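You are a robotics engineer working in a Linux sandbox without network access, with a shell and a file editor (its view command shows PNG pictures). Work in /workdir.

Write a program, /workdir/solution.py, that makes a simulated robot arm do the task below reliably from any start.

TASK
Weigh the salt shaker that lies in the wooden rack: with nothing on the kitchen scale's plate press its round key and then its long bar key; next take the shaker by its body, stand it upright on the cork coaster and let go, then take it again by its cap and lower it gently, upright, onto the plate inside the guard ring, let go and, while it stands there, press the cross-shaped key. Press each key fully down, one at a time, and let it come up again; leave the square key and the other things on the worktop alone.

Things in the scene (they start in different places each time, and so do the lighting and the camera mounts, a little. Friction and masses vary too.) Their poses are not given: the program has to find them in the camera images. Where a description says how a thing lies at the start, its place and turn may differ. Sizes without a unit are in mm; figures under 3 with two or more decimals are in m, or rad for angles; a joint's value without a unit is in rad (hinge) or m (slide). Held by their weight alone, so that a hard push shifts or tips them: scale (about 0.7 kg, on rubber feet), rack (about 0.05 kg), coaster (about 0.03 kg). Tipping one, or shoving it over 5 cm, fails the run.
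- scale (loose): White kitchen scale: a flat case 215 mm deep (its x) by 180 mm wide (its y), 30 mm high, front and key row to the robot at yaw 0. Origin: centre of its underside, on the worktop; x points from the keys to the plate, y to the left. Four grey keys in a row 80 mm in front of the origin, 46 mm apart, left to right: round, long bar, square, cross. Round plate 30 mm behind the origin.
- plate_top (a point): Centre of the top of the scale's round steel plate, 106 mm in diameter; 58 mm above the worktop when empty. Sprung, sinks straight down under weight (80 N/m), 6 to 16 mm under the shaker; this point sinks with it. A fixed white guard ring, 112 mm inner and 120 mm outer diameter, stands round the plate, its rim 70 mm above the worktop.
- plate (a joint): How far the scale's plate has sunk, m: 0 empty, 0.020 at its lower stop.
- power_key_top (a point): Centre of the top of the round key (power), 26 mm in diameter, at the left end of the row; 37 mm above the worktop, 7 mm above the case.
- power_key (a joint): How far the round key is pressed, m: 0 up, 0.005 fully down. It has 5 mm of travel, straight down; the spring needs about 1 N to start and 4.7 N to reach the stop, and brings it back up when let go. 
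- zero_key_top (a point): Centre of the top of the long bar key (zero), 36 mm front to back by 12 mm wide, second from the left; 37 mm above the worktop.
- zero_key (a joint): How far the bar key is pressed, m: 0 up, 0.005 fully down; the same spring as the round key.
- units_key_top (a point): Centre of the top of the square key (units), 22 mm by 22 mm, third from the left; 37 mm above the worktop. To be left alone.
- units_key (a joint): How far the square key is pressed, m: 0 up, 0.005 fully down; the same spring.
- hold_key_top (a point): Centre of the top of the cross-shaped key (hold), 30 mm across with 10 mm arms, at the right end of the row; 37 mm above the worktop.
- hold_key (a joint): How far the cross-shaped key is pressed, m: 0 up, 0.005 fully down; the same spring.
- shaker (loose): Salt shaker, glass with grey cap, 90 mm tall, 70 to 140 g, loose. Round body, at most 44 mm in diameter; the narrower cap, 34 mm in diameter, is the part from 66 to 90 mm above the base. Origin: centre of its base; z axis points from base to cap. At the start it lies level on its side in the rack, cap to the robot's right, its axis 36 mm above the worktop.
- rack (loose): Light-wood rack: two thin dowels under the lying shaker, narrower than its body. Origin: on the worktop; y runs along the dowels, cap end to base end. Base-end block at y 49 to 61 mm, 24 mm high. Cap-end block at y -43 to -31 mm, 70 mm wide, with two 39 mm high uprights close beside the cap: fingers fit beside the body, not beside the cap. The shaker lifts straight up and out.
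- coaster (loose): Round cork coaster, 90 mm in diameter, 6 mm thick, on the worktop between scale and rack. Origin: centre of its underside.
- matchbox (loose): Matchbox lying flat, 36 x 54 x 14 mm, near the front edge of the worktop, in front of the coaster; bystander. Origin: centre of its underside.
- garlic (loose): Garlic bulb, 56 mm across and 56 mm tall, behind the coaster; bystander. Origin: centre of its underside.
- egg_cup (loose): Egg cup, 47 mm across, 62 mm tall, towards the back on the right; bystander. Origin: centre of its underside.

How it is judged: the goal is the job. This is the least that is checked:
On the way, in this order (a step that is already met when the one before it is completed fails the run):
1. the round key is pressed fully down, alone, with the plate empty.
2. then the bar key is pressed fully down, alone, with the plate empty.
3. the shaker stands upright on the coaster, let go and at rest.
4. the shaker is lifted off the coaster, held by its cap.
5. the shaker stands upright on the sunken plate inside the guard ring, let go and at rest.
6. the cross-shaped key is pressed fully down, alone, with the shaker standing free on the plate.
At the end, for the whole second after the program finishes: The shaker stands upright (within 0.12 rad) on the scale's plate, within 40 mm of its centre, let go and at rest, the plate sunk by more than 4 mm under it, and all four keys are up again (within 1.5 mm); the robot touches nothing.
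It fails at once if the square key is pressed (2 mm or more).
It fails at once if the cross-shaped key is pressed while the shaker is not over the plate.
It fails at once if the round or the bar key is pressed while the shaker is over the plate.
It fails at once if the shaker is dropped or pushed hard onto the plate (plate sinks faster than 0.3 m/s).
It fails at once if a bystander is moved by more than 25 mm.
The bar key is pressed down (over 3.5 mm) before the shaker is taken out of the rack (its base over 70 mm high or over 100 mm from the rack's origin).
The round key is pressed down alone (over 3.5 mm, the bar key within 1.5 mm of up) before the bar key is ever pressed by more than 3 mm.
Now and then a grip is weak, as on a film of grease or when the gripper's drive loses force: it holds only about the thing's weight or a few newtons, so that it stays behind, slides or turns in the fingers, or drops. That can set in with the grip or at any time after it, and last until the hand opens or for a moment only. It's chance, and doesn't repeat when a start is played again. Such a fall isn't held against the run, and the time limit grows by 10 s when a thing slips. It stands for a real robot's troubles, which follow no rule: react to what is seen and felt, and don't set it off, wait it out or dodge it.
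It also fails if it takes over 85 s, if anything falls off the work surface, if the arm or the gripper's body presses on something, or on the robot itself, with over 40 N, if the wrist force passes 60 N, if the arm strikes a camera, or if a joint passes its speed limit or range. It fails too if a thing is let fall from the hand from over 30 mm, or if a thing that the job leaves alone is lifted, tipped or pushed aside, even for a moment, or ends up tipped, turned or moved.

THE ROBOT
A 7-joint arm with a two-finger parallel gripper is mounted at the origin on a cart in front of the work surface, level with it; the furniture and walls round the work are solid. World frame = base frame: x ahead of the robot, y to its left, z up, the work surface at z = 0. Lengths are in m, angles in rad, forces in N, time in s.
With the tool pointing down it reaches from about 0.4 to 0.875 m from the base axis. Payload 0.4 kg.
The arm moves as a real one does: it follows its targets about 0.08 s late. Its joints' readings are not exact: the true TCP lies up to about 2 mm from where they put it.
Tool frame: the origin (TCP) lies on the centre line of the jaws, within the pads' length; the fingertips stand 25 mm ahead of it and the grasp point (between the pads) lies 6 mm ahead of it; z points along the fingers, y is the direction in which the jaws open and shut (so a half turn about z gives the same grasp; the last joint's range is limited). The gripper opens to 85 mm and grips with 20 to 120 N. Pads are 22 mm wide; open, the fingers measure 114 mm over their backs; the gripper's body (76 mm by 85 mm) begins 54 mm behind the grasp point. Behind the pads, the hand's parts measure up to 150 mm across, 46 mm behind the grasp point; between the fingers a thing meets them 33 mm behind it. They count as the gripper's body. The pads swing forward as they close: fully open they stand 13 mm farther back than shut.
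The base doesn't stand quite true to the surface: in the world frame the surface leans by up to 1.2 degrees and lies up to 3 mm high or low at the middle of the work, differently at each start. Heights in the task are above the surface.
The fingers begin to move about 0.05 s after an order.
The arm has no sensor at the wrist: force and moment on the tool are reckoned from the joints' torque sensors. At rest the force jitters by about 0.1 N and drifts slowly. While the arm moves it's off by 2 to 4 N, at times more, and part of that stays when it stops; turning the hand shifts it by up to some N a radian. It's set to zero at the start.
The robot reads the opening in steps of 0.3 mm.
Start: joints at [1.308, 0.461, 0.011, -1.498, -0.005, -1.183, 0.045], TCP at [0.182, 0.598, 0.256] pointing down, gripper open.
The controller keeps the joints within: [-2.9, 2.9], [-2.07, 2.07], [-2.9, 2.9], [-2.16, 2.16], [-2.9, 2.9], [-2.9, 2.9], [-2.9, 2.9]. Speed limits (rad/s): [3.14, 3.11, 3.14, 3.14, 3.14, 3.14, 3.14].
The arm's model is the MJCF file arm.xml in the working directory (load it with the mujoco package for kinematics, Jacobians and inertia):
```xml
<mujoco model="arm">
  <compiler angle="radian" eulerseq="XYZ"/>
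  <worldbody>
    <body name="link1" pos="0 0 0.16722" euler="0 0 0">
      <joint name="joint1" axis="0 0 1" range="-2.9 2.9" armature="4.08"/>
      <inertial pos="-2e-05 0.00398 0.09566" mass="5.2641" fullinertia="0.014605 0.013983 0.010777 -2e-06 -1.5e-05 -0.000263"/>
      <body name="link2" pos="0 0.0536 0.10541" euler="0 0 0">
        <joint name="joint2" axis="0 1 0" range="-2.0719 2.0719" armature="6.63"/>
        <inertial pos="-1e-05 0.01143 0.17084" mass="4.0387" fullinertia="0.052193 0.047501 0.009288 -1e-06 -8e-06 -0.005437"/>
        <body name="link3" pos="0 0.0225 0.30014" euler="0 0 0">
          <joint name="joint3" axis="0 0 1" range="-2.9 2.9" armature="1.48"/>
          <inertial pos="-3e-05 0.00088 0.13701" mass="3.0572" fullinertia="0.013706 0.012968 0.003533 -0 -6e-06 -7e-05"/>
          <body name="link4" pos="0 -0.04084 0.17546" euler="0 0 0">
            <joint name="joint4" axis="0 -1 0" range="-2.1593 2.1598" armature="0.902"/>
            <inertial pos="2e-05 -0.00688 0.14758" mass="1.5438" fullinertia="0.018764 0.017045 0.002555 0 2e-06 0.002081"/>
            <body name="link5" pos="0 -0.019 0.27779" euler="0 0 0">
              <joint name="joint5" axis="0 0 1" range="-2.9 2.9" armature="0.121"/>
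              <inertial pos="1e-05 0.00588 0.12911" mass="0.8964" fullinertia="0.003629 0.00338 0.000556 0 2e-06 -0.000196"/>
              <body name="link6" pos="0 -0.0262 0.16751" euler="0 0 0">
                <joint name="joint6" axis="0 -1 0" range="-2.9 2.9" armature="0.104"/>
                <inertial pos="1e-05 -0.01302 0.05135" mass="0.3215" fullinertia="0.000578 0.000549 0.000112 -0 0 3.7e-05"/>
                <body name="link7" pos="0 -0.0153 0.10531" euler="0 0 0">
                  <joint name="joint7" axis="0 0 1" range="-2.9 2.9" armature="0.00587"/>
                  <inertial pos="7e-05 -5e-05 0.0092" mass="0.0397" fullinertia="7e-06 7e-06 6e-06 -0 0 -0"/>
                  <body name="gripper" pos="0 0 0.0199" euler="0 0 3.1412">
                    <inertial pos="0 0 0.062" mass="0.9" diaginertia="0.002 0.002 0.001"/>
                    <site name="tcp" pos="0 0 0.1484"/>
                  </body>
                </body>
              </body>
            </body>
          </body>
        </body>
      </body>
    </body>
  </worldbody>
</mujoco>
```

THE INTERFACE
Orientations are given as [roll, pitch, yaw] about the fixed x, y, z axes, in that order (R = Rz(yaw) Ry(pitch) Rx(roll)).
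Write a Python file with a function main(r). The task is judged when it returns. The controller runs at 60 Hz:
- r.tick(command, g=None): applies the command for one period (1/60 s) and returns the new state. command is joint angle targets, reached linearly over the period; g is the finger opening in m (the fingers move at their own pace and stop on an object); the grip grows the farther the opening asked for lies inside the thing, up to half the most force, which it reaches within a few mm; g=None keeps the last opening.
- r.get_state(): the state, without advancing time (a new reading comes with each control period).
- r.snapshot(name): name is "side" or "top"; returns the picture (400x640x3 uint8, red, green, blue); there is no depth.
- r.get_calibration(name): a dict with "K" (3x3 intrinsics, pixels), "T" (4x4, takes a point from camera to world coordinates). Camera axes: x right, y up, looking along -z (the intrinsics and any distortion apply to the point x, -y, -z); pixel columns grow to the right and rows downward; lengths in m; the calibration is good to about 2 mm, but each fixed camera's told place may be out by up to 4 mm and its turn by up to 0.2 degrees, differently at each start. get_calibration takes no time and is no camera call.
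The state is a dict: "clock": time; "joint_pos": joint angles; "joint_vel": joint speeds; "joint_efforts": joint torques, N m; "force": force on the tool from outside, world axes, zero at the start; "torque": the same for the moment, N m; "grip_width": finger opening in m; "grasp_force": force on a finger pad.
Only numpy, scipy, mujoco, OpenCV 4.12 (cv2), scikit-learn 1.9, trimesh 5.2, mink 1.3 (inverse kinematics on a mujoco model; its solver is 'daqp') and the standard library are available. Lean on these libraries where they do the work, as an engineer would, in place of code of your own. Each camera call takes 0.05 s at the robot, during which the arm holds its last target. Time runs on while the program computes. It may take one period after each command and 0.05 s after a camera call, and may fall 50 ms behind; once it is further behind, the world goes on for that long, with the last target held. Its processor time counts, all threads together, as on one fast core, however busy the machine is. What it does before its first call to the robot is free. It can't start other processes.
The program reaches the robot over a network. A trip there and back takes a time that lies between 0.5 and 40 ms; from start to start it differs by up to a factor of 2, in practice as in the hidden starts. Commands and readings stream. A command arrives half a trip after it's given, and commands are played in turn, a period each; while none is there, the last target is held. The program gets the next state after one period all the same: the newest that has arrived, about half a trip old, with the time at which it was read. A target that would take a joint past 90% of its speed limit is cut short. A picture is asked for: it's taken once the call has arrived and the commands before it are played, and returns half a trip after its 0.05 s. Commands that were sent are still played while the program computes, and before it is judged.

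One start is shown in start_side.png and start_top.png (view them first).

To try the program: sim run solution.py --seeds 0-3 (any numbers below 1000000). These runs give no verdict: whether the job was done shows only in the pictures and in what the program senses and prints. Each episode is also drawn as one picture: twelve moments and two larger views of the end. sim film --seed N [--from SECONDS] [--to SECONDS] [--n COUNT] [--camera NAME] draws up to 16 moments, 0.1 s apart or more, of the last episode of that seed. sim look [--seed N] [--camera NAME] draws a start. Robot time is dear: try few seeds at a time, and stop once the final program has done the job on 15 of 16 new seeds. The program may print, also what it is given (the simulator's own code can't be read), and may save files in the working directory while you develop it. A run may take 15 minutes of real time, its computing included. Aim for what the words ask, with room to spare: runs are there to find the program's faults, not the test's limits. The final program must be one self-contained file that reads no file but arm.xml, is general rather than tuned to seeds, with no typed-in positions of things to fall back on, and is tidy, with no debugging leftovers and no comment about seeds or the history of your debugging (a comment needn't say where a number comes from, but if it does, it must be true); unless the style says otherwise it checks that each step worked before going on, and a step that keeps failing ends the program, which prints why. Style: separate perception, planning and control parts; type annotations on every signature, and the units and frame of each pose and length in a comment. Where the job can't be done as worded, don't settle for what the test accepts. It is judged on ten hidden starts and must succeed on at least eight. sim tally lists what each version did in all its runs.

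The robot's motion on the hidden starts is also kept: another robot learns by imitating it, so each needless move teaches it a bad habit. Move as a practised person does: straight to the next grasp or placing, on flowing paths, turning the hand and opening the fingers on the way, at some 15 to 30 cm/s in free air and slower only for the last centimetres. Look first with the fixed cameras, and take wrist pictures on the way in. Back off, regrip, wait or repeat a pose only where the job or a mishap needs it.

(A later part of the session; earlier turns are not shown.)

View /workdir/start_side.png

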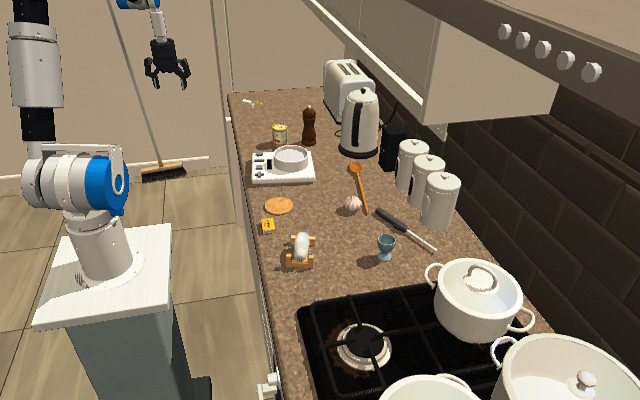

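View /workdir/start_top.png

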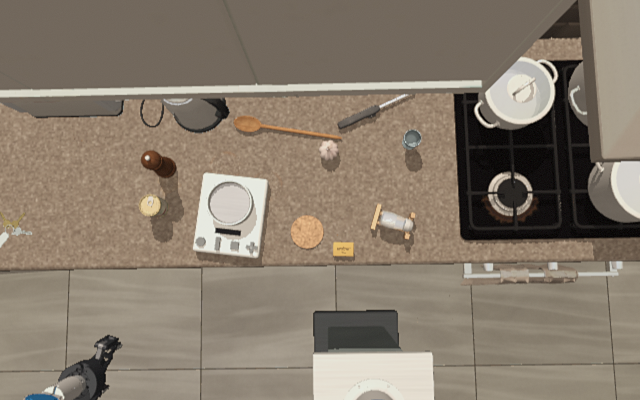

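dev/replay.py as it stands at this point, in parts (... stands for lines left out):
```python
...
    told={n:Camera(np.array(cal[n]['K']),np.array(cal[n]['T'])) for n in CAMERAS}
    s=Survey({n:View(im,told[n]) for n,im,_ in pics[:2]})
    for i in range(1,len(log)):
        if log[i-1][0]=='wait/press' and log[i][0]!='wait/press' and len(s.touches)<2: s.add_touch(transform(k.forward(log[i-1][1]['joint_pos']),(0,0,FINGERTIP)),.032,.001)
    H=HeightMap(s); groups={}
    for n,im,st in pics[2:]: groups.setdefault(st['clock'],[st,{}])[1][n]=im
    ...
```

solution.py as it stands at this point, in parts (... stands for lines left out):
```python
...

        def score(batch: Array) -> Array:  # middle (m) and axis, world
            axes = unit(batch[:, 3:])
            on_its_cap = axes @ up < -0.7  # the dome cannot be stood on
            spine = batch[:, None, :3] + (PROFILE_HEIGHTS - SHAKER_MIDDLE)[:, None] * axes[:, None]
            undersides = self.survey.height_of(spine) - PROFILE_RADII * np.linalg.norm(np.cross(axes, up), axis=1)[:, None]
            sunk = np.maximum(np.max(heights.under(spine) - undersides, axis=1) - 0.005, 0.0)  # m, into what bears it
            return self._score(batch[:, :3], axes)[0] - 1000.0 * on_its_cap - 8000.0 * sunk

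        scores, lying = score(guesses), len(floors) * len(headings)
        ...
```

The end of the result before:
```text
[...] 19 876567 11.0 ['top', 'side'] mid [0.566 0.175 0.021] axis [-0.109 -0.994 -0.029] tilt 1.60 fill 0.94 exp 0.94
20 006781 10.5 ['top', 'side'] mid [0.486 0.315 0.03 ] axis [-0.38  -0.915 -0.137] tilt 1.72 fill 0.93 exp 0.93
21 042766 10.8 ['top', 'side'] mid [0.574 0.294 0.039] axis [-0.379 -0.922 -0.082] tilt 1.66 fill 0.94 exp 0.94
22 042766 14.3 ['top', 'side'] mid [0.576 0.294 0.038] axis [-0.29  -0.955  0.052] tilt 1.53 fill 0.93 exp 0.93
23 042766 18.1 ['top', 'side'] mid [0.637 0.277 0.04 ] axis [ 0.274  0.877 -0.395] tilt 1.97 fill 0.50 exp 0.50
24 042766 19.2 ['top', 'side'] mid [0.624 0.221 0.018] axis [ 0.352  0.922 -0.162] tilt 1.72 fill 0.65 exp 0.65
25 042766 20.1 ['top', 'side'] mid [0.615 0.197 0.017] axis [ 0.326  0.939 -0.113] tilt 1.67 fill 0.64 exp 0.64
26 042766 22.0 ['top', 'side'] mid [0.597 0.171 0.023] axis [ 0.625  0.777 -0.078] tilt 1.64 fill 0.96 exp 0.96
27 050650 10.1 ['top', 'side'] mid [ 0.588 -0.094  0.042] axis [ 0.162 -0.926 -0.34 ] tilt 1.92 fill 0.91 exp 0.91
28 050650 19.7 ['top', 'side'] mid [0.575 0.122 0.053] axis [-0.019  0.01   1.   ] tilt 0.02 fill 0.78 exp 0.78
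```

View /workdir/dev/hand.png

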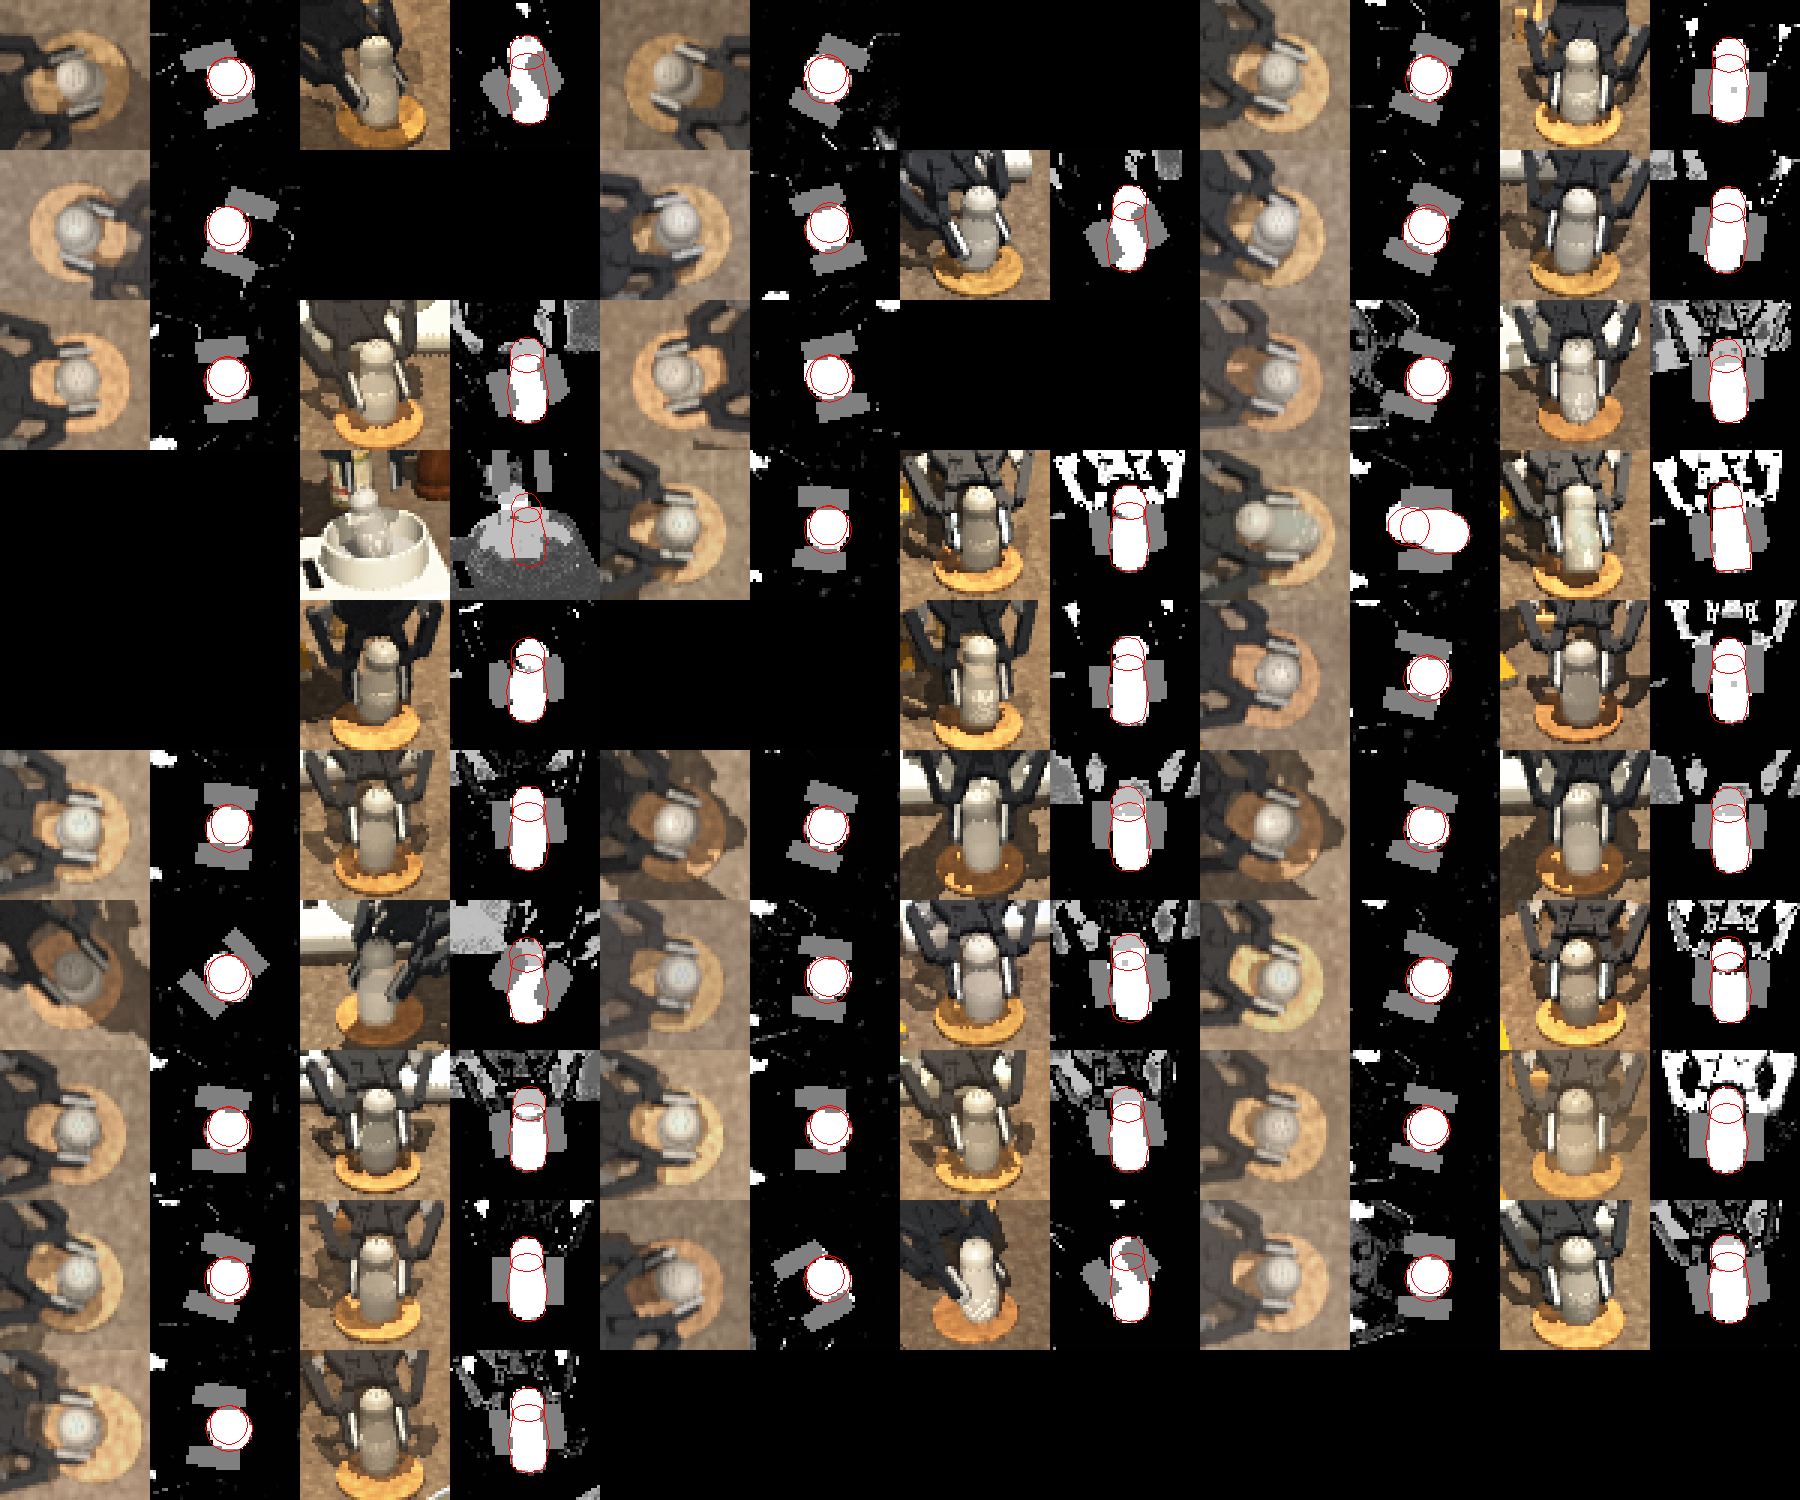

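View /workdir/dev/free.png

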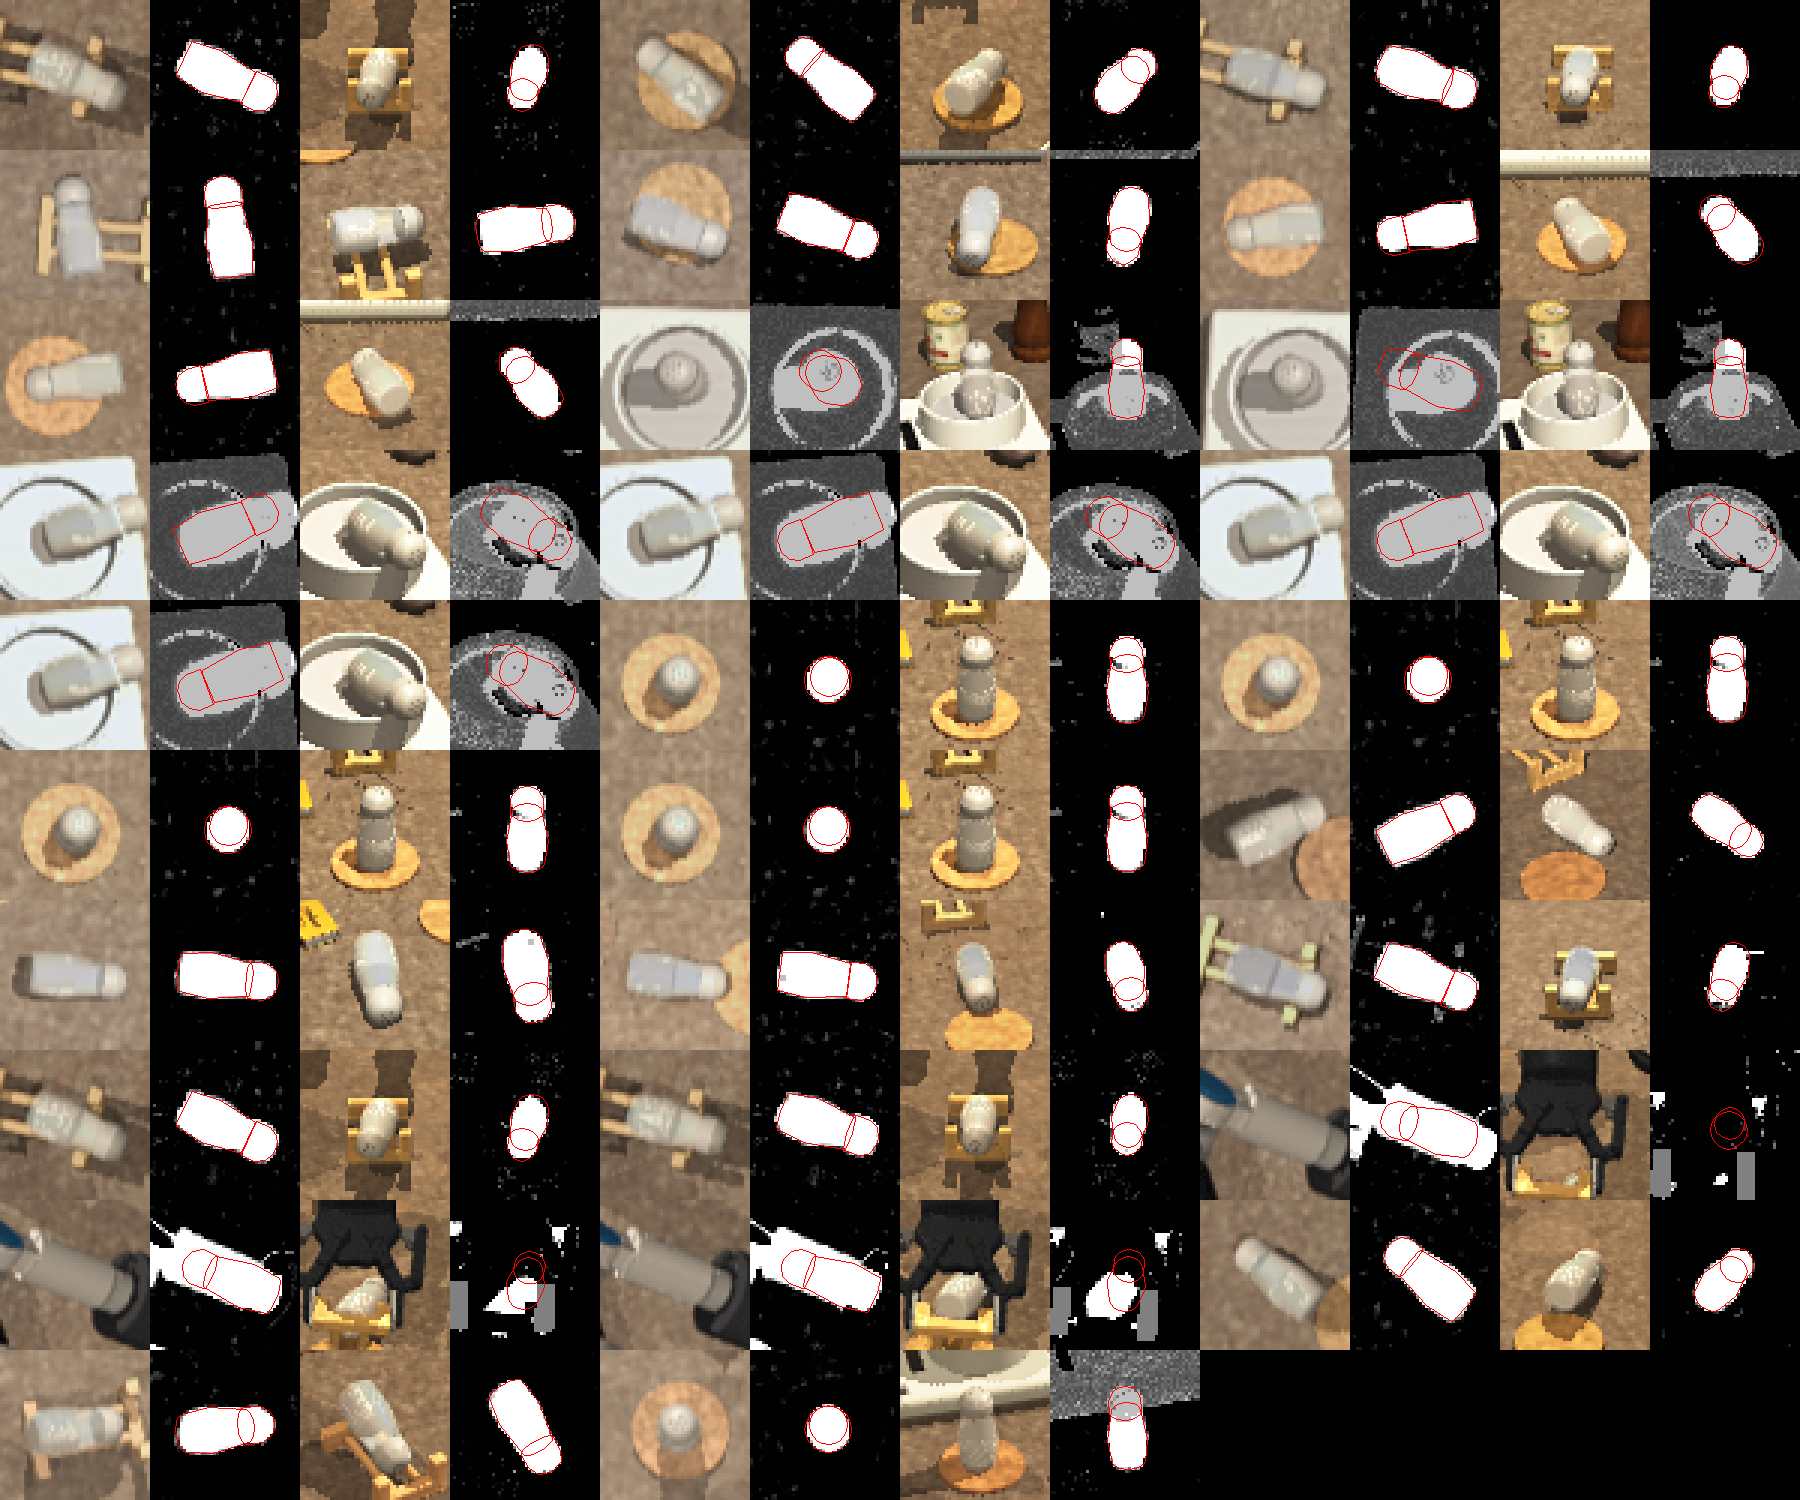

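```bash
cd /workdir; python - <<'E'
s=open('solution.py').read()
def rep(a,b,n=1):
    global s
    assert s.count(a)>=1,a
    s=s.replace(a,b)
rep('''            on_its_cap = axes @ up < -0.7  # the dome cannot be stood on
''','''            tilts = np.arccos(np.clip(axes @ up, -1.0, 1.0))
            unsteady = np.minimum(tilts, np.maximum(1.05 - tilts, 0.0)) + np.maximum(tilts - 2.2, 0.0)  # rad off a pose of rest
''')
rep("- 1000.0 * on_its_cap","- 300.0 * unsteady")
open('solution.py','w').write(s)
E
python dev/replay.py free dev/log/r9219*.pkl; python - <<'E'
import sys,pickle,glob; sys.path.insert(0,'/workdir')
from solution import *
k=Kinematics(); out=[]
for f in sorted(glob.glob('dev/log/r*.pkl')+glob.glob('dev/log/old/r*.pkl')):
    log,pics,cal=pickle.load(open(f,'rb'))
    told={n:Camera(np.array(cal[n]['K']),np.array(cal[n]['T'])) for n in CAMERAS}
    s=Survey({n:View(im,told[n]) for n,im,_ in pics[:2]})
    for i in range(1,len(log)):
        if log[i-1][0]=='wait/press' and log[i][0]!='wait/press' and len(s.touches)<2: s.add_touch(transform(k.forward(log[i-1][1]['joint_pos']),(0,0,FINGERTIP)),.032,.001)
    n,im,st=pics[-1]; hand=k.forward(st['joint_pos'])
    if hand[2,3]>.2: continue
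    F=ShakerFinder(s,{n:View(im,told[n])},hand,st['grip_width']); e=Planner(k,s).standing_at(hand[:3,3])
    F0=ShakerFinder(s,{n:View(pics[1][1],told[n])},hand,st['grip_width'])
    out.append((round(F.fill(e),2),round(F.fill(F.standing_near(e)),2),round(F0.fill(e),2)))
print(out)
E
cat -n solution.py | sed -n 370,1000p
```

```text
0 136758 14.0 ['top', 'side'] mid [0.539 0.373 0.081] axis [0.253 0.842 0.476] tilt 1.06 fill 0.39 exp 0.39
1 136758 16.1 ['top', 'side'] mid [0.539 0.372 0.081] axis [0.239 0.845 0.479] tilt 1.06 fill 0.39 exp 0.39
2 373761 15.8 ['top', 'side'] mid [ 0.587 -0.097  0.081] axis [ 0.38  -0.914  0.14 ] tilt 1.42 fill 0.44 exp 0.44
3 373761 17.7 ['top', 'side'] mid [ 0.584 -0.1    0.084] axis [-0.333  0.927 -0.172] tilt 1.75 fill 0.45 exp 0.45
4 373761 24.6 ['top', 'side'] mid [ 0.584 -0.1    0.085] axis [-0.338  0.931 -0.138] tilt 1.72 fill 0.46 exp 0.46
5 373761 26.7 ['top', 'side'] mid [ 0.584 -0.1    0.084] axis [-0.33   0.927 -0.177] tilt 1.76 fill 0.45 exp 0.45
6 373761 37.7 ['top', 'side'] mid [0.501 0.123 0.05 ] axis [ 0.001 -0.009  1.   ] tilt 0.00 fill 0.80 exp 0.80
7 373761 42.6 ['top', 'side'] mid [0.501 0.123 0.05 ] axis [ 0.001 -0.01   1.   ] tilt 0.00 fill 0.81 exp 0.81
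8 373761 44.5 ['top', 'side'] mid [0.501 0.123 0.05 ] axis [ 0.002 -0.01   1.   ] tilt 0.00 fill 0.82 exp 0.82
9 373761 50.9 ['top', 'side'] mid [0.501 0.124 0.05 ] axis [ 0.003 -0.009  1.   ] tilt 0.00 fill 0.81 exp 0.81
[(0.52, 0.53, -0.59), (0.59, 0.6, -0.64), (0.48, 0.56, -0.6), (0.46, 0.6, -0.66), (0.41, 0.49, -0.59), (0.44, 0.46, -0.67), (0.52, 0.59, -0.68), (0.48, 0.54, -0.59), (0.56, 0.57, -0.59), (0.5, 0.52, -0.52), (0.51, 0.59, -0.71), (0.45, 0.55, -0.6), (0.25, 0.43, -0.68), (0.57, 0.58, -0.58), (0.61, 0.66, -0.65), (0.57, 0.58, -0.58), (0.51, 0.55, -0.59), (0.51, 0.66, -0.64), (0.61, 0.65, -0.65), (0.59, 0.6, -0.66), (0.44, 0.51, -0.59)]
   370	
   371	    def add_touch(self, point: Array, height: float, noise: float) -> None:
   372	        """Use a touched point (m, world) whose height above the worktop is known to a noise (both m)."""
   373	        self.touches.append((point, height, noise))
   374	        self._solve()
   375	
   376	    def refit(self, thing: str, view: View) -> None:
   377	        """Follow a thing that may have been nudged, in a new view from above."""
   378	        index = self.THINGS.index(thing)
   379	        place, contrast = fit_outline(thing, view, self.places[index], 0.006, holds_shaker=False)
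   380	        if contrast > self.MIN_CONTRAST:
   381	            self.nudges[index] = place - self.places[index]
   382	            self._solve()
   383	
   384	    def height_of(self, points: Array) -> Array:
   385	        """Height (m) of points (..., 3; m, world) above the worktop."""
   386	        return (points - self.worktop[:3, 3]) @ self.up
   387	
   388	    def lowest_of(self, middles: Array, axes: Array) -> Array:
   389	        """Height (m) above the worktop of the shaker's lowest point, for its middles (..., 3; m) and
   390	        unit axes in the world frame."""
   391	        heights, radii = SHAKER_PROFILE.T
   392	        rise = np.clip(axes @ self.up, -1.0, 1.0)[..., None]
   393	        return self.height_of(middles) + np.min((heights - SHAKER_MIDDLE) * rise - radii * np.sqrt(1.0 - rise ** 2), axis=-1)
   394	
   395	    def raised(self, pose: Pose, height: float) -> Pose:
   396	        """A pose moved up by a height (m), square to the worktop."""
   397	        return shifted(pose, height * self.up)
   398	
   399	    def shaker_in_rack(self) -> Pose:
   400	        """Pose of the shaker as it lies in the rack."""
   401	        return self.rack @ make_pose(RACK_SHAKER_BASE, (np.pi / 2.0, 0.0, 0.0))
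   402	
   403	    def _unpack(self, unknowns: Array) -> None:
   404	        height, *lean = unknowns[:3]
   405	        self.worktop = make_pose(self.middle + (0.0, 0.0, height), (*lean, 0.0)) @ make_pose(-self.middle)
   406	        self.up = self.worktop[:3, 2]
   407	        self.cameras = {}
   408	        for name, error in zip(CAMERAS, unknowns[3:15].reshape(2, 6)):
   409	            told = self.views[name].camera
   410	            self.cameras[name] = Camera(told.intrinsics, told.pose @ make_pose(error[:3], error[3:]))
   411	
   412	    def _residuals(self, unknowns: Array) -> Array:
   413	        self._unpack(unknowns)
   414	        heights = [OUTLINE_HEIGHT[thing] for thing in self.THINGS]
   415	        points = transform(self.worktop, np.column_stack([unknowns[15:].reshape(3, 2), heights]))
   416	        seen = [(self.cameras[name].project(points) - self.pixels[name]).ravel() / self.PIXEL_NOISE for name in CAMERAS]
   417	        felt = [(self.height_of(point) - height) / noise for point, height, noise in self.touches]
   418	        return np.concatenate([unknowns[:15] / self.PRIOR, *seen, felt])
   419	
   420	    def _solve(self) -> None:
   421	        self.unknowns = least_squares(self._residuals, self.unknowns, method="lm", ftol=1e-3).x
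   422	        self._unpack(self.unknowns)
   423	        places = np.column_stack([self.unknowns[15:].reshape(3, 2), self.places[:, 2]]) + self.nudges
   424	        self.scale, self.coaster, self.rack = (self.worktop @ make_pose((x, y, 0.0), (0.0, 0.0, yaw)) for x, y, yaw in places)
   425	
   426	
   427	class HeightMap:
   428	    """Heights (m above the worktop) of everything but the shaker, on the map's cells."""
   429	
   430	    TALL_BYSTANDER, FLAT_BYSTANDER = 0.065, 0.018  # m
   431	
   432	    def __init__(self, survey: Survey) -> None:
   433	        self.survey = survey
   434	        cells = map_points(0.0)
   435	        on_scale, on_coaster, on_rack = (transform(np.linalg.inv(pose), cells)[..., :2]
   436	                                         for pose in (survey.scale, survey.coaster, survey.rack))
   437	        from_plate = np.linalg.norm(on_scale - (PLATE_X, 0.0), axis=-1)
   438	        from_coaster = np.linalg.norm(on_coaster, axis=-1)
   439	        off_case = np.max(np.abs(on_scale) - np.divide(CASE_SIZE, 2.0), axis=-1)
   440	
   441	        tint, light, _ = survey.views["top"].maps(CASE_TOP / 2.0)
   442	        elsewhere = (off_case > 0.015) & (from_coaster > COASTER_RADIUS + 0.01) & (np.linalg.norm(on_rack, axis=-1) > 0.08)
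   443	        past_edge = cells[..., 0] > SEARCH_X[0] + 0.05
   444	        flat = tint < -0.1  # matchbox and wooden spoon
   445	        tall = past_edge & np.where(flat, light < -0.5, (tint > 0.07) | (light > 0.22))
   446	        flat, tall = (cv2.morphologyEx((mask & elsewhere).astype(np.uint8), cv2.MORPH_OPEN, np.ones((3, 3), np.uint8))
   447	                      for mask in (flat, tall))
   448	        heights = np.maximum(flat * self.FLAT_BYSTANDER, tall * self.TALL_BYSTANDER)
   449	
   450	        heights[from_coaster < COASTER_RADIUS] = COASTER_TOP
   451	        for x, y, size_x, size_y, top in RACK_DOWELS + RACK_BLOCKS:
   452	            heights[np.all(np.abs(on_rack - (x, y)) < (size_x / 2.0, size_y / 2.0), axis=-1)] = top
   453	        heights[off_case < 0.0] = CASE_TOP
   454	        heights[(off_case < 0.0) & (on_scale[..., 0] < KEY_X + 0.018)] = KEY_TOP
   455	        heights[from_plate < RING_OUTER] = RING_TOP
   456	        heights[from_plate < RING_INNER] = PLATE_TOP - PLATE_SINK
   457	        self.heights = cv2.dilate(heights.astype(np.float32), np.ones((3, 3), np.uint8))
   458	
   459	    def under(self, points: Array) -> Array:
   460	        """Height (m) of what lies under points (..., n, 3; m, world)."""
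   461	        return sample(self.heights, (points[..., 1::-1] - (MAP_Y[0], MAP_X[0])) / CELL)
   462	
   463	    def clearance(self, points: Array) -> float:
   464	        """Least height (m) of points (n, 3; m, world) over what lies under them."""
   465	        return float(np.min(self.survey.height_of(points) - self.under(points)))
   466	
   467	
   468	class ShakerFinder:
   469	    """Fits the shaker's silhouette to new pictures, with the first ones as background.
   470	
   471	    Each pixel votes between -1 (not the shaker) and 1 (the shaker); a pose scores the sum of
   472	    the votes inside its silhouette.
   473	    """
   474	
   475	    DIRECTIONS = circle(0.0, 0.0, 1.0, 20)[1]
   476	    SALT = BODY_PROFILE - [(-0.002, 0.0015), (0.0, 0.0015), (0.0, 0.0005)]  # m; the clear glass round it hardly shows
   477	    PIECES = ((SALT, 1.0), (CAP_PROFILE, 1.0), (SALT[-1:], -1.0))  # convex, less their overlap
   478	    PALE = {"top": 0.065, "side": 0.09}  # tint
   479	
   480	    def __init__(self, survey: Survey, views: dict[str, View], hand: Pose, opening: float) -> None:
   481	        """hand: the tool's pose, and opening (m): its fingers', when the views were taken."""
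   482	        self.survey, self.views, self.hand = survey, views, hand
   483	        self.votes = {name: self._vote(name, view, opening) for name, view in views.items()}
   484	        self.row_sums = {name: np.cumsum(votes, axis=1) - votes / 2.0 for name, votes in self.votes.items()}
   485	
   486	    def _vote(self, name: str, view: View, opening: float) -> Array:
   487	        first, camera = self.survey.views[name], self.survey.cameras[name]
   488	
   489	        def blank(image: Array, pixels: Array) -> None:
   490	            cv2.fillConvexPoly(image, cv2.convexHull(np.round(pixels).astype(np.int32)), 0)
   491	
   492	        votes = np.clip((view.tint - self.PALE[name]) / 0.05, -1.0, 1.0)
   493	        pale_before = cv2.dilate((first.tint > self.PALE[name] - 0.02).astype(np.uint8), np.ones((2, 2), np.uint8))
   494	        start = transform(self.survey.shaker_start, box_points((-0.028, -0.028, -0.008), (0.028, 0.028, 0.098)))
   495	        blank(pale_before, camera.project(start))
   496	        change = np.abs(view.light - first.light) + 2.0 * np.abs(view.tint - first.tint)
   497	        votes = np.where(pale_before, np.minimum(votes, 0.5 * np.clip(change / 0.05 - 1.0, -1.0, 1.0)), votes)
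   498	        votes = np.minimum(votes, np.clip((view.light + 0.45) / 0.1, -1.0, 1.0))
   499	        for low, high in hand_boxes(opening)[:2]:  # the pads are as pale as the shaker
   500	            blank(votes, camera.project(transform(self.hand, box_points(low, high))))
   501	        return votes
   502	
   503	    def _silhouettes(self, camera: Camera, middles: Array, axes: Array) -> Iterable[tuple[Array, float]]:
   504	        """Each piece's outlines (n, corners, 2; pixels) and sign, for the shaker's middles
   505	        (n, 3; m) and unit axes in the world frame."""
   506	        across = unit(np.cross(axes, middles - camera.pose[:3, 3]))
   507	        spokes = np.stack([across, np.cross(axes, across)], axis=1)
   508	        ellipse = (camera.project(middles[:, None] + 0.01 * spokes) - camera.project(middles)[:, None]) / 0.01
   509	        rim = unit(self.DIRECTIONS @ ellipse.transpose(0, 2, 1)) @ ellipse
   510	        bulge = np.sum(rim * self.DIRECTIONS, axis=-1)[..., None]
   511	        for profile, sign in self.PIECES:
   512	            heights, radii = profile.T
   513	            rings = camera.project(middles[:, None] + (heights - SHAKER_MIDDLE)[:, None] * axes[:, None])
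   514	            outermost = np.argmax(self.DIRECTIONS @ rings.transpose(0, 2, 1) + bulge * radii, axis=-1)[..., None]
   515	            yield np.take_along_axis(rings, outermost, axis=1) + radii[outermost] * rim, sign
   516	
   517	    def _score(self, middles: Array, axes: Array) -> tuple[Array, Array]:
   518	        """Sums of votes, and areas, of the silhouettes (pixels), by Green's theorem."""
   519	        total, area = np.zeros(len(middles)), np.zeros(len(middles))
   520	        for name, row_sums in self.row_sums.items():
   521	            for corners, sign in self._silhouettes(self.survey.cameras[name], middles, axes):
   522	                sides = np.roll(corners, -1, axis=1) - corners
   523	                for share in (0.21, 0.79):
   524	                    rim = corners + share * sides
   525	                    centre_line = np.stack(np.broadcast_arrays(corners[..., :1].mean(axis=1), rim[..., 1]), axis=-1)
   526	                    sums = sample(row_sums, rim) - sample(row_sums, centre_line)
   527	                    total += sign * np.sum(sums * sides[..., 1], axis=1) / 2.0
   528	                area += sign * np.sum((corners + sides / 2.0)[..., 0] * sides[..., 1], axis=1)
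   529	        return total, area
   530	
   531	    def fill(self, shaker: Pose) -> float:
   532	        """Mean vote inside the silhouette of the shaker at a pose."""
   533	        total, area = self._score(transform(shaker, [(0.0, 0.0, SHAKER_MIDDLE)]), shaker[None, :3, 2])
   534	        return float(total[0] / area[0])
   535	
   536	    def in_hand(self, expected: Pose, floor: float | None) -> Pose:
   537	        """The held shaker's pose in the tool frame, given the one expected; it can slide and turn
   538	        between the pads. floor: height (m above the worktop) of what it is felt to rest on, if anything."""
   539	        middle = transform(expected, (0.0, 0.0, SHAKER_MIDDLE))
   540	        turn = np.arctan2(expected[0, 2], expected[2, 2])
   541	
   542	        def score(guesses: Array) -> Array:  # offset x, y, z (m) and turn about y (rad), tool frame
   543	            turns = turn + guesses[:, 3]
   544	            axes = np.column_stack([np.sin(turns), np.zeros_like(turns), np.cos(turns)]) @ self.hand[:3, :3].T
   545	            middles = transform(self.hand, middle + guesses[:, :3])
   546	            doubt = np.sum((guesses[:, :3] / 0.003) ** 2, axis=1)
   547	            prior = 3.0 * np.log1p(doubt) + 5.0 * np.log1p((guesses[:, 3] / 0.08) ** 2) + 10.0 * guesses[:, 3] ** 2
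   548	            if floor is not None:
   549	                prior += 8.0 * np.log1p(((self.survey.lowest_of(middles, axes) - floor) / 0.003) ** 2)
   550	            return self._score(middles, axes)[0] - prior
   551	
   552	        steps = np.linspace(-0.028, 0.028, 5)
   553	        grid = np.array(list(itertools.product(steps, [0.0], steps, np.arange(-8, 8) * np.pi / 8)))
   554	        fits = [maximise(score, start, np.array([0.005, 0.003, 0.005, 0.15]), 5, 64)
   555	                for start in (np.zeros(4), grid[np.argmax(score(grid))])]
   556	        x, _, z, extra_turn = max(fits, key=lambda fit: fit[1])[0]
   557	        return make_pose(middle + (x, 0.0, z), (0.0, extra_turn, 0.0)) @ make_pose(-middle) @ expected
   558	
   559	    def standing_near(self, expected: Pose) -> Pose:
   560	        """Pose of the shaker, taken to stand at the same height close to a pose."""
   561	        middle = transform(expected, (0.0, 0.0, SHAKER_MIDDLE))
   562	
   563	        def score(offsets: Array) -> Array:  # x and y, m, world
   564	            return self._score(middle + np.pad(offsets, ((0, 0), (0, 1))), np.tile(expected[:3, 2], (len(offsets), 1)))[0]
   565	
   566	        return shifted(expected, (*maximise(score, np.zeros(2), np.full(2, 0.008), 5, 48)[0], 0.0))
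   567	
   568	    def anywhere(self, heights: HeightMap) -> Pose:
   569	        """Pose of the free shaker, standing or lying, wherever it is on the worktop."""
   570	        up = self.survey.up
   571	        cells = transform(self.survey.worktop, map_points(0.0)[9::3, ::3])
   572	        floors = cells + heights.under(cells)[..., None] * up
< truncated lines 215-410 >
...))
   769	                options += [(cost, grasp, opening), (cost, grasp @ HALF_TURN, opening)]
   770	        return self._choose(joints, options, "the shaker's body", lambda grasp, opening: self._reach(hand, grasp, opening))
   771	
   772	    def to_cap(self, joints: Array, shaker: Pose) -> Trajectory:
   773	        """To a hold from above on the standing shaker's cap."""
   774	        hand = self.kinematics.forward(joints)
   775	        tips = self._level_at(transform(shaker, (0.0, 0.0, CAP_HOLD + FINGERTIP)))
   776	        options = [(0.0, pose @ POINT_DOWN, OPEN) for pose in self._spun(tips, hand[:3, 1])]
   777	
   778	        def path(grasp: Pose, opening: float) -> list[Waypoint]:
   779	            if np.linalg.norm(hand[:2, 3] - grasp[:2, 3]) > 0.08:
   780	                return self._reach(hand, grasp, opening)
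   781	            if hand[2, 3] > grasp[2, 3] - 0.005:
   782	                return [Waypoint(self.survey.raised(grasp, 0.03), BRISK, 0.006, opening), Waypoint(grasp, 0.1)]
   783	            # The open fingers are still round the shaker: they swing up along it.
   784	            swing = self._between(hand, grasp)
   785	            return [Waypoint(self.survey.raised(swing, 0.02), BRISK, 0.04), Waypoint(grasp, BRISK, 0.0, opening)]
   786	
   787	        return self._choose(joints, options, "the shaker's cap", path)
   788	
   789	    def to_coaster(self, joints: Array, in_hand: Pose, standing: bool) -> Trajectory:
   790	        """Carries the shaker (pose in the tool frame) down onto the coaster: standing, or else lying
   791	        with its cap to the right, for a better hold."""
   792	        hand, up = self.kinematics.forward(joints), self.survey.up
   793	        middle = transform(in_hand, (0.0, 0.0, SHAKER_MIDDLE))
   794	        centre = transform(self.survey.coaster, (0.0, 0.0, COASTER_TOP + (SHAKER_MIDDLE if standing else BODY_RADIUS)))
   795	        options = []
   796	        for frame in self._spun(self._level_at(centre), hand[:3, 1]):
   797	            if standing:
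   798	                axis, cost = up, 0.0
   799	            else:
   800	                axis = frame[:3, 1] * np.sign(frame[:3, 1] @ (0.0, -1.0, 0.0))
   801	                cost = 3.0 * angle_between(axis, np.array([0.0, -1.0, 0.0]))
   802	            pose = make_pose(centre)
   803	            pose[:3, :3] = Rotation.align_vectors([axis, frame[:3, 0]], [in_hand[:3, 2], (0, 1, 0)], [np.inf, 1])[0].as_matrix()
   804	            if pose[:3, 2] @ up < -0.25:
   805	                options.append((cost, pose @ make_pose(-middle), NARROW))
   806	
   807	        def path(down: Pose, _: float) -> list[Waypoint]:
   808	            raised, doubt = self.survey.raised, 0.05 if self.wary else 0.03
   809	            if np.linalg.norm(hand[:3, 3] - down[:3, 3]) < 0.04 and turn_between(hand, down) < 0.8:
   810	                way = [Waypoint(raised(hand, 0.03), BRISK, 0.012), Waypoint(raised(down, 0.035), BRISK, 0.006)]
   811	            else:
   812	                way = self._over(hand, down, 0.066, doubt + 0.015) + [Waypoint(raised(down, doubt), BRISK)]
   813	            return way + [Waypoint(raised(down, 0.006), SLOW, touch_force=6.0),
   814	                          Waypoint(raised(down, -0.010), TOUCHING, touch_force=3.5)]
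   815	
   816	        return self._choose(joints, options, "the coaster", path)
   817	
   818	    def to_plate(self, joints: Array, in_hand: Pose) -> Trajectory:
   819	        """Carries the shaker (pose in the tool frame) over the guard ring and sinks the plate with it."""
   820	        raised, hand = self.survey.raised, self.kinematics.forward(joints)
   821	        base = (hand @ in_hand)[:3, 3]
   822	        down = shifted(hand, transform(self.survey.scale, (PLATE_X, 0.0, PLATE_TOP)) - base)
   823	        over_ring = RING_TOP + 0.026  # m above the worktop, of the shaker's base
   824	        lift = over_ring - float(self.survey.height_of(base))
   825	        room = np.linalg.norm(down[:2, 3] - hand[:2, 3]) - RING_OUTER - BODY_RADIUS
   826	        return Trajectory(hand, [Waypoint(raised(hand, lift), FAST, np.clip(0.7 * room, 0.01, 0.08)),
   827	                                 Waypoint(raised(down, over_ring - PLATE_TOP), FAST, 0.028),
   828	                                 Waypoint(raised(down, 0.008), 0.12, touch_force=6.0),
   829	                                 Waypoint(raised(down, -PLATE_SINK), 0.045, touch_force=5.0)])
   830	
   831	    # ---- elsewhere
   832	
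   833	    def upward(self, joints: Array, height: float, speed: float = BRISK) -> Trajectory:
   834	        """Straight up by a height (m) at a speed (m/s)."""
   835	        hand = self.kinematics.forward(joints)
   836	        return Trajectory(hand, [Waypoint(self.survey.raised(hand, height), speed)])
   837	
   838	    def away(self, joints: Array, goal: Pose) -> Trajectory:
   839	        """Up, clear of everything, and off to a pose from which the worktop can be seen."""
   840	        hand = self.kinematics.forward(joints)
   841	        clear = self.survey.raised(hand, max(0.01, 0.19 - float(self.survey.height_of(hand[:3, 3]))))
   842	        options = [(0.0, goal @ make_pose(rotvec=(0.0, 0.0, spin)), OPEN) for spin in (0.0, np.pi, 1.6, -1.6)]
   843	        return self._choose(joints, options, "the lookout", lambda pose, opening: [
   844	            Waypoint(clear, FAST, 0.04), Waypoint(self._round_base(clear, pose), FAST, 0.3, opening), Waypoint(pose)])
   845	
   846	    def is_upright(self, shaker: Pose, tolerance: float) -> bool:
   847	        """Whether the shaker's axis points up, within a tolerance (rad)."""
   848	        return angle_between(shaker[:3, 2], self.survey.up) < tolerance
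   849	
   850	    def standing_at(self, base: Array) -> Pose:
   851	        """Pose of the shaker standing on whatever lies under a point (m, world)."""
   852	        floor = float(self.heights.under(base[None])[0])
   853	        return self._level_at(base + (floor - self.survey.height_of(base)) * self.survey.up)
   854	
   855	    # ---- helpers
   856	
   857	    def _level_at(self, position: Array) -> Pose:
   858	        """A frame at a position (m, world), turned as the worktop is."""
   859	        return shifted(self.survey.worktop, position - self.survey.worktop[:3, 3])
   860	
   861	    @staticmethod
   862	    def _spun(frame: Pose, heading: Array) -> list[Pose]:
   863	        """A frame spun about its z axis in steps, the first with its x axis along a heading (world)."""
   864	        first = np.arctan2(heading @ frame[:3, 1], heading @ frame[:3, 0])
   865	        return [frame @ make_pose(rotvec=(0.0, 0.0, first + spin)) for spin in np.radians(np.arange(0, 360, 15))]
   866	
   867	    @staticmethod
   868	    def _between(a: Pose, b: Pose) -> Pose:
   869	        """The pose halfway between two poses."""
   870	        return make_pose((a[:3, 3] + b[:3, 3]) / 2.0, Rotation.from_matrix([a[:3, :3], b[:3, :3]]).mean().as_rotvec())
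   871	
   872	    def _round_base(self, a: Pose, b: Pose) -> Pose:
   873	        """The pose halfway between two poses, moved out so that the way does not cut in towards the base."""
   874	        pose = self._between(a, b)
   875	        pose[:2, 3] = unit(pose[:2, 3]) * (np.hypot(*a[:2, 3]) + np.hypot(*b[:2, 3])) / 2.0
   876	        return pose
   877	
   878	    def _over(self, start: Pose, goal: Pose, headroom: float, least: float) -> list[Waypoint]:
   879	        """An arch between two poses with the TCP a headroom (m) over whatever lies between,
   880	        and at least a height (m) over each of them."""
   881	        line = np.linspace(start[:3, 3], goal[:3, 3], 30)
   882	        corridor = line[:, None] + np.pad(circle(0.0, 0.0, 0.04, 12)[0], ((0, 0), (0, 1)))
   883	        level = float(self.heights.under(corridor).max()) + headroom
   884	        rise, fall = (max(least, level - float(self.survey.height_of(pose[:3, 3]))) for pose in (start, goal))
   885	        return [Waypoint(self.survey.raised(start, rise), FAST, 0.6 * rise),
   886	                Waypoint(self.survey.raised(goal, fall), FAST, 0.6 * fall)]
   887	
   888	    def _reach(self, hand: Pose, grasp: Pose, opening: float) -> list[Waypoint]:
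   889	        """The way to a grasp, opening the fingers (m) as the hand goes."""
   890	        rise, over = self._over(hand, grasp, 0.06, 0.07)
   891	        over.opening = opening
   892	        if self.survey.height_of(hand[:3, 3]) > 0.18:
   893	            rise = Waypoint(self._round_base(hand, over.pose), FAST, 0.3, opening)
   894	        return [rise, over, Waypoint(self.survey.raised(grasp, 0.04 if self.wary else 0.015), BRISK),
   895	                Waypoint(grasp, SLOW, touch_force=7.0)]
   896	
   897	    def _choose(self, joints: Array, options: list[tuple[float, Pose, float]], what: str,
   898	                path: Callable[[Pose, float], list[Waypoint]]) -> Trajectory:
   899	        """The path to the best option (cost, TCP pose, opening in m) that is clear and within reach."""
   900	        hand, ranked = self.kinematics.forward(joints), []
   901	        hulls = {opening: np.vstack([box_points(*box, (5, 4, 9)) for size in (opening, 2 * BODY_RADIUS) for box in hand_boxes(size)])
   902	                 for opening in {option[2] for option in options}}
   903	        costed = [(cost + 0.3 * turn_between(hand, pose), pose, opening) for cost, pose, opening in options]
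   904	        for cost, pose, opening in sorted(costed, key=lambda option: option[0]):
   905	            wrist = transform(pose, (0.0, 0.0, -WRIST_BACK))
   906	            in_reach = self.WRIST_REACH[0] < np.linalg.norm(wrist - self.SHOULDER) < self.WRIST_REACH[1]
   907	            if len(ranked) < 60 and in_reach and wrist[0] < self.WRIST_MAX_X:
   908	                clearance = self.heights.clearance(transform(pose, hulls[opening]))
   909	                if clearance > -0.002:
   910	                    ranked.append((cost + 300.0 * max(0.0, 0.004 - clearance), pose, opening))
   911	        for _, pose, opening in sorted(ranked, key=lambda option: option[0]):
   912	            trajectory = Trajectory(hand, path(pose, opening))
   913	            if self.kinematics.can_follow(trajectory, joints):
   914	                return trajectory
   915	        raise JobError(f"there is no clear way to {what}")
   916	
   917	
   918	# ======================================================================================
   919	# Control
   920	# ======================================================================================
   921	
   922	class Outcome(Enum):
   923	    ARRIVED = auto()
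   924	    TOUCHED = auto()  # stopped by a force from below
   925	    SLIPPED = auto()  # the fingers closed further on what they held
   926	
   927	
   928	class Arm:
   929	    """Streams trajectories to the robot while watching force and grip."""
   930	
   931	    SQUEEZE = 0.01  # m, opening ordered to grip
   932	    LEAST_HELD = 0.02  # m, opening below which the hand is empty
   933	    MOST_HELD = 0.048  # m, opening above which it is not the shaker that is held
   934	    JOINT_SPEED = 2.3  # rad/s
   935	    FIRM_GRIP = 25.0  # N on a pad
   936	    KEY_FELT, KEY_HOME = 0.3, 3.2  # N on a pad; each of the two takes half of the key's force
   937	
   938	    def __init__(self, robot: Any, kinematics: Kinematics) -> None:
   939	        self.robot, self.kinematics = robot, kinematics
   940	        self.state = robot.get_state()
   941	        self.joints = np.array(self.state["joint_pos"])  # rad, targets
   942	        self.opening = float(self.state["grip_width"])  # m, ordered
   943	        self.held_width: float | None = None  # m
   944	        self.upward_forces: deque[float] = deque([0.0], maxlen=12)  # N, world z
   945	
   946	    @property
   947	    def hand(self) -> Pose:
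   948	        """The TCP's measured pose."""
   949	        return self.kinematics.forward(np.array(self.state["joint_pos"]))
   950	
   951	    @property
   952	    def width(self) -> float:
   953	        """The fingers' measured opening (m)."""
   954	        return float(self.state["grip_width"])
   955	
   956	    def _tick(self) -> None:
   957	        self.state = self.robot.tick(self.joints, self.opening)
   958	        self.upward_forces.append(float(self.state["force"][2]))
   959	
   960	    def wait(self, seconds: float, until: Callable[[], bool] = lambda: False) -> None:
   961	        """Hold still for a time (s), or until a condition is met."""
   962	        for _ in range(round(seconds / PERIOD)):
   963	            self._tick()
   964	            if until():
   965	                return
   966	
   967	    def follow(self, trajectory: Trajectory, pace: Callable[[Pose], float] = lambda _: 1.0) -> Outcome:
   968	        """Play a trajectory. pace gives the share of its speed for the TCP's target pose; 0 ends it."""
   969	        tick, pose, brake, top_rate = 0.0, trajectory.at(0.0)[0], 1.0, 1.0
   970	        while tick < trajectory.end:
   971	            if brake < 1.0 or (self.held_width is not None and self.width < self.held_width - 0.003):
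   972	                brake -= 0.125
   973	                if brake <= 0.0:
   974	                    return Outcome.SLIPPED
   975	            rate = brake * min(pace(pose), top_rate)
   976	            if rate == 0.0:
   977	                return Outcome.TOUCHED
   978	            tick, height = min(tick + rate, trajectory.end), pose[2, 3]
   979	            pose, waypoint = trajectory.at(tick)
   980	            if pose[2, 3] < height and self.upward_forces[-1] - min(self.upward_forces) > waypoint.touch_force:
   981	                self.joints = self.kinematics.inverse(self.hand, self.joints)  # the target leads the arm: take it back
   982	                self._tick()
   983	                return Outcome.TOUCHED
   984	            if waypoint.opening is not None:
   985	                self.opening = waypoint.opening
   986	            before, self.joints = self.joints, self.kinematics.inverse(pose, self.joints)
   987	            top_rate = float(np.clip(rate * self.JOINT_SPEED * PERIOD / (np.abs(self.joints - before).max() + 1e-9), 0.2, 1.0))
   988	            self._tick()
   989	        return Outcome.ARRIVED if brake == 1.0 else Outcome.SLIPPED
   990	
   991	    def press(self, trajectory: Trajectory) -> float:
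   992	        """Follow a trajectory onto a key, easing off towards its stop; returns the travel felt (m)."""
   993	        first_felt = None  # m, world z of the TCP
   994	        key = trajectory.waypoints[-1].pose[:2, 3]  # m, world x and y
   995	
   996	        def pace(target: Pose) -> float:
   997	            nonlocal first_felt
   998	            force = self.state["grasp_force"]
   999	            if first_felt is None:
  1000	                if force < self.KEY_FELT or np.linalg.norm(target[:2, 3] - key) > 0.005:
```

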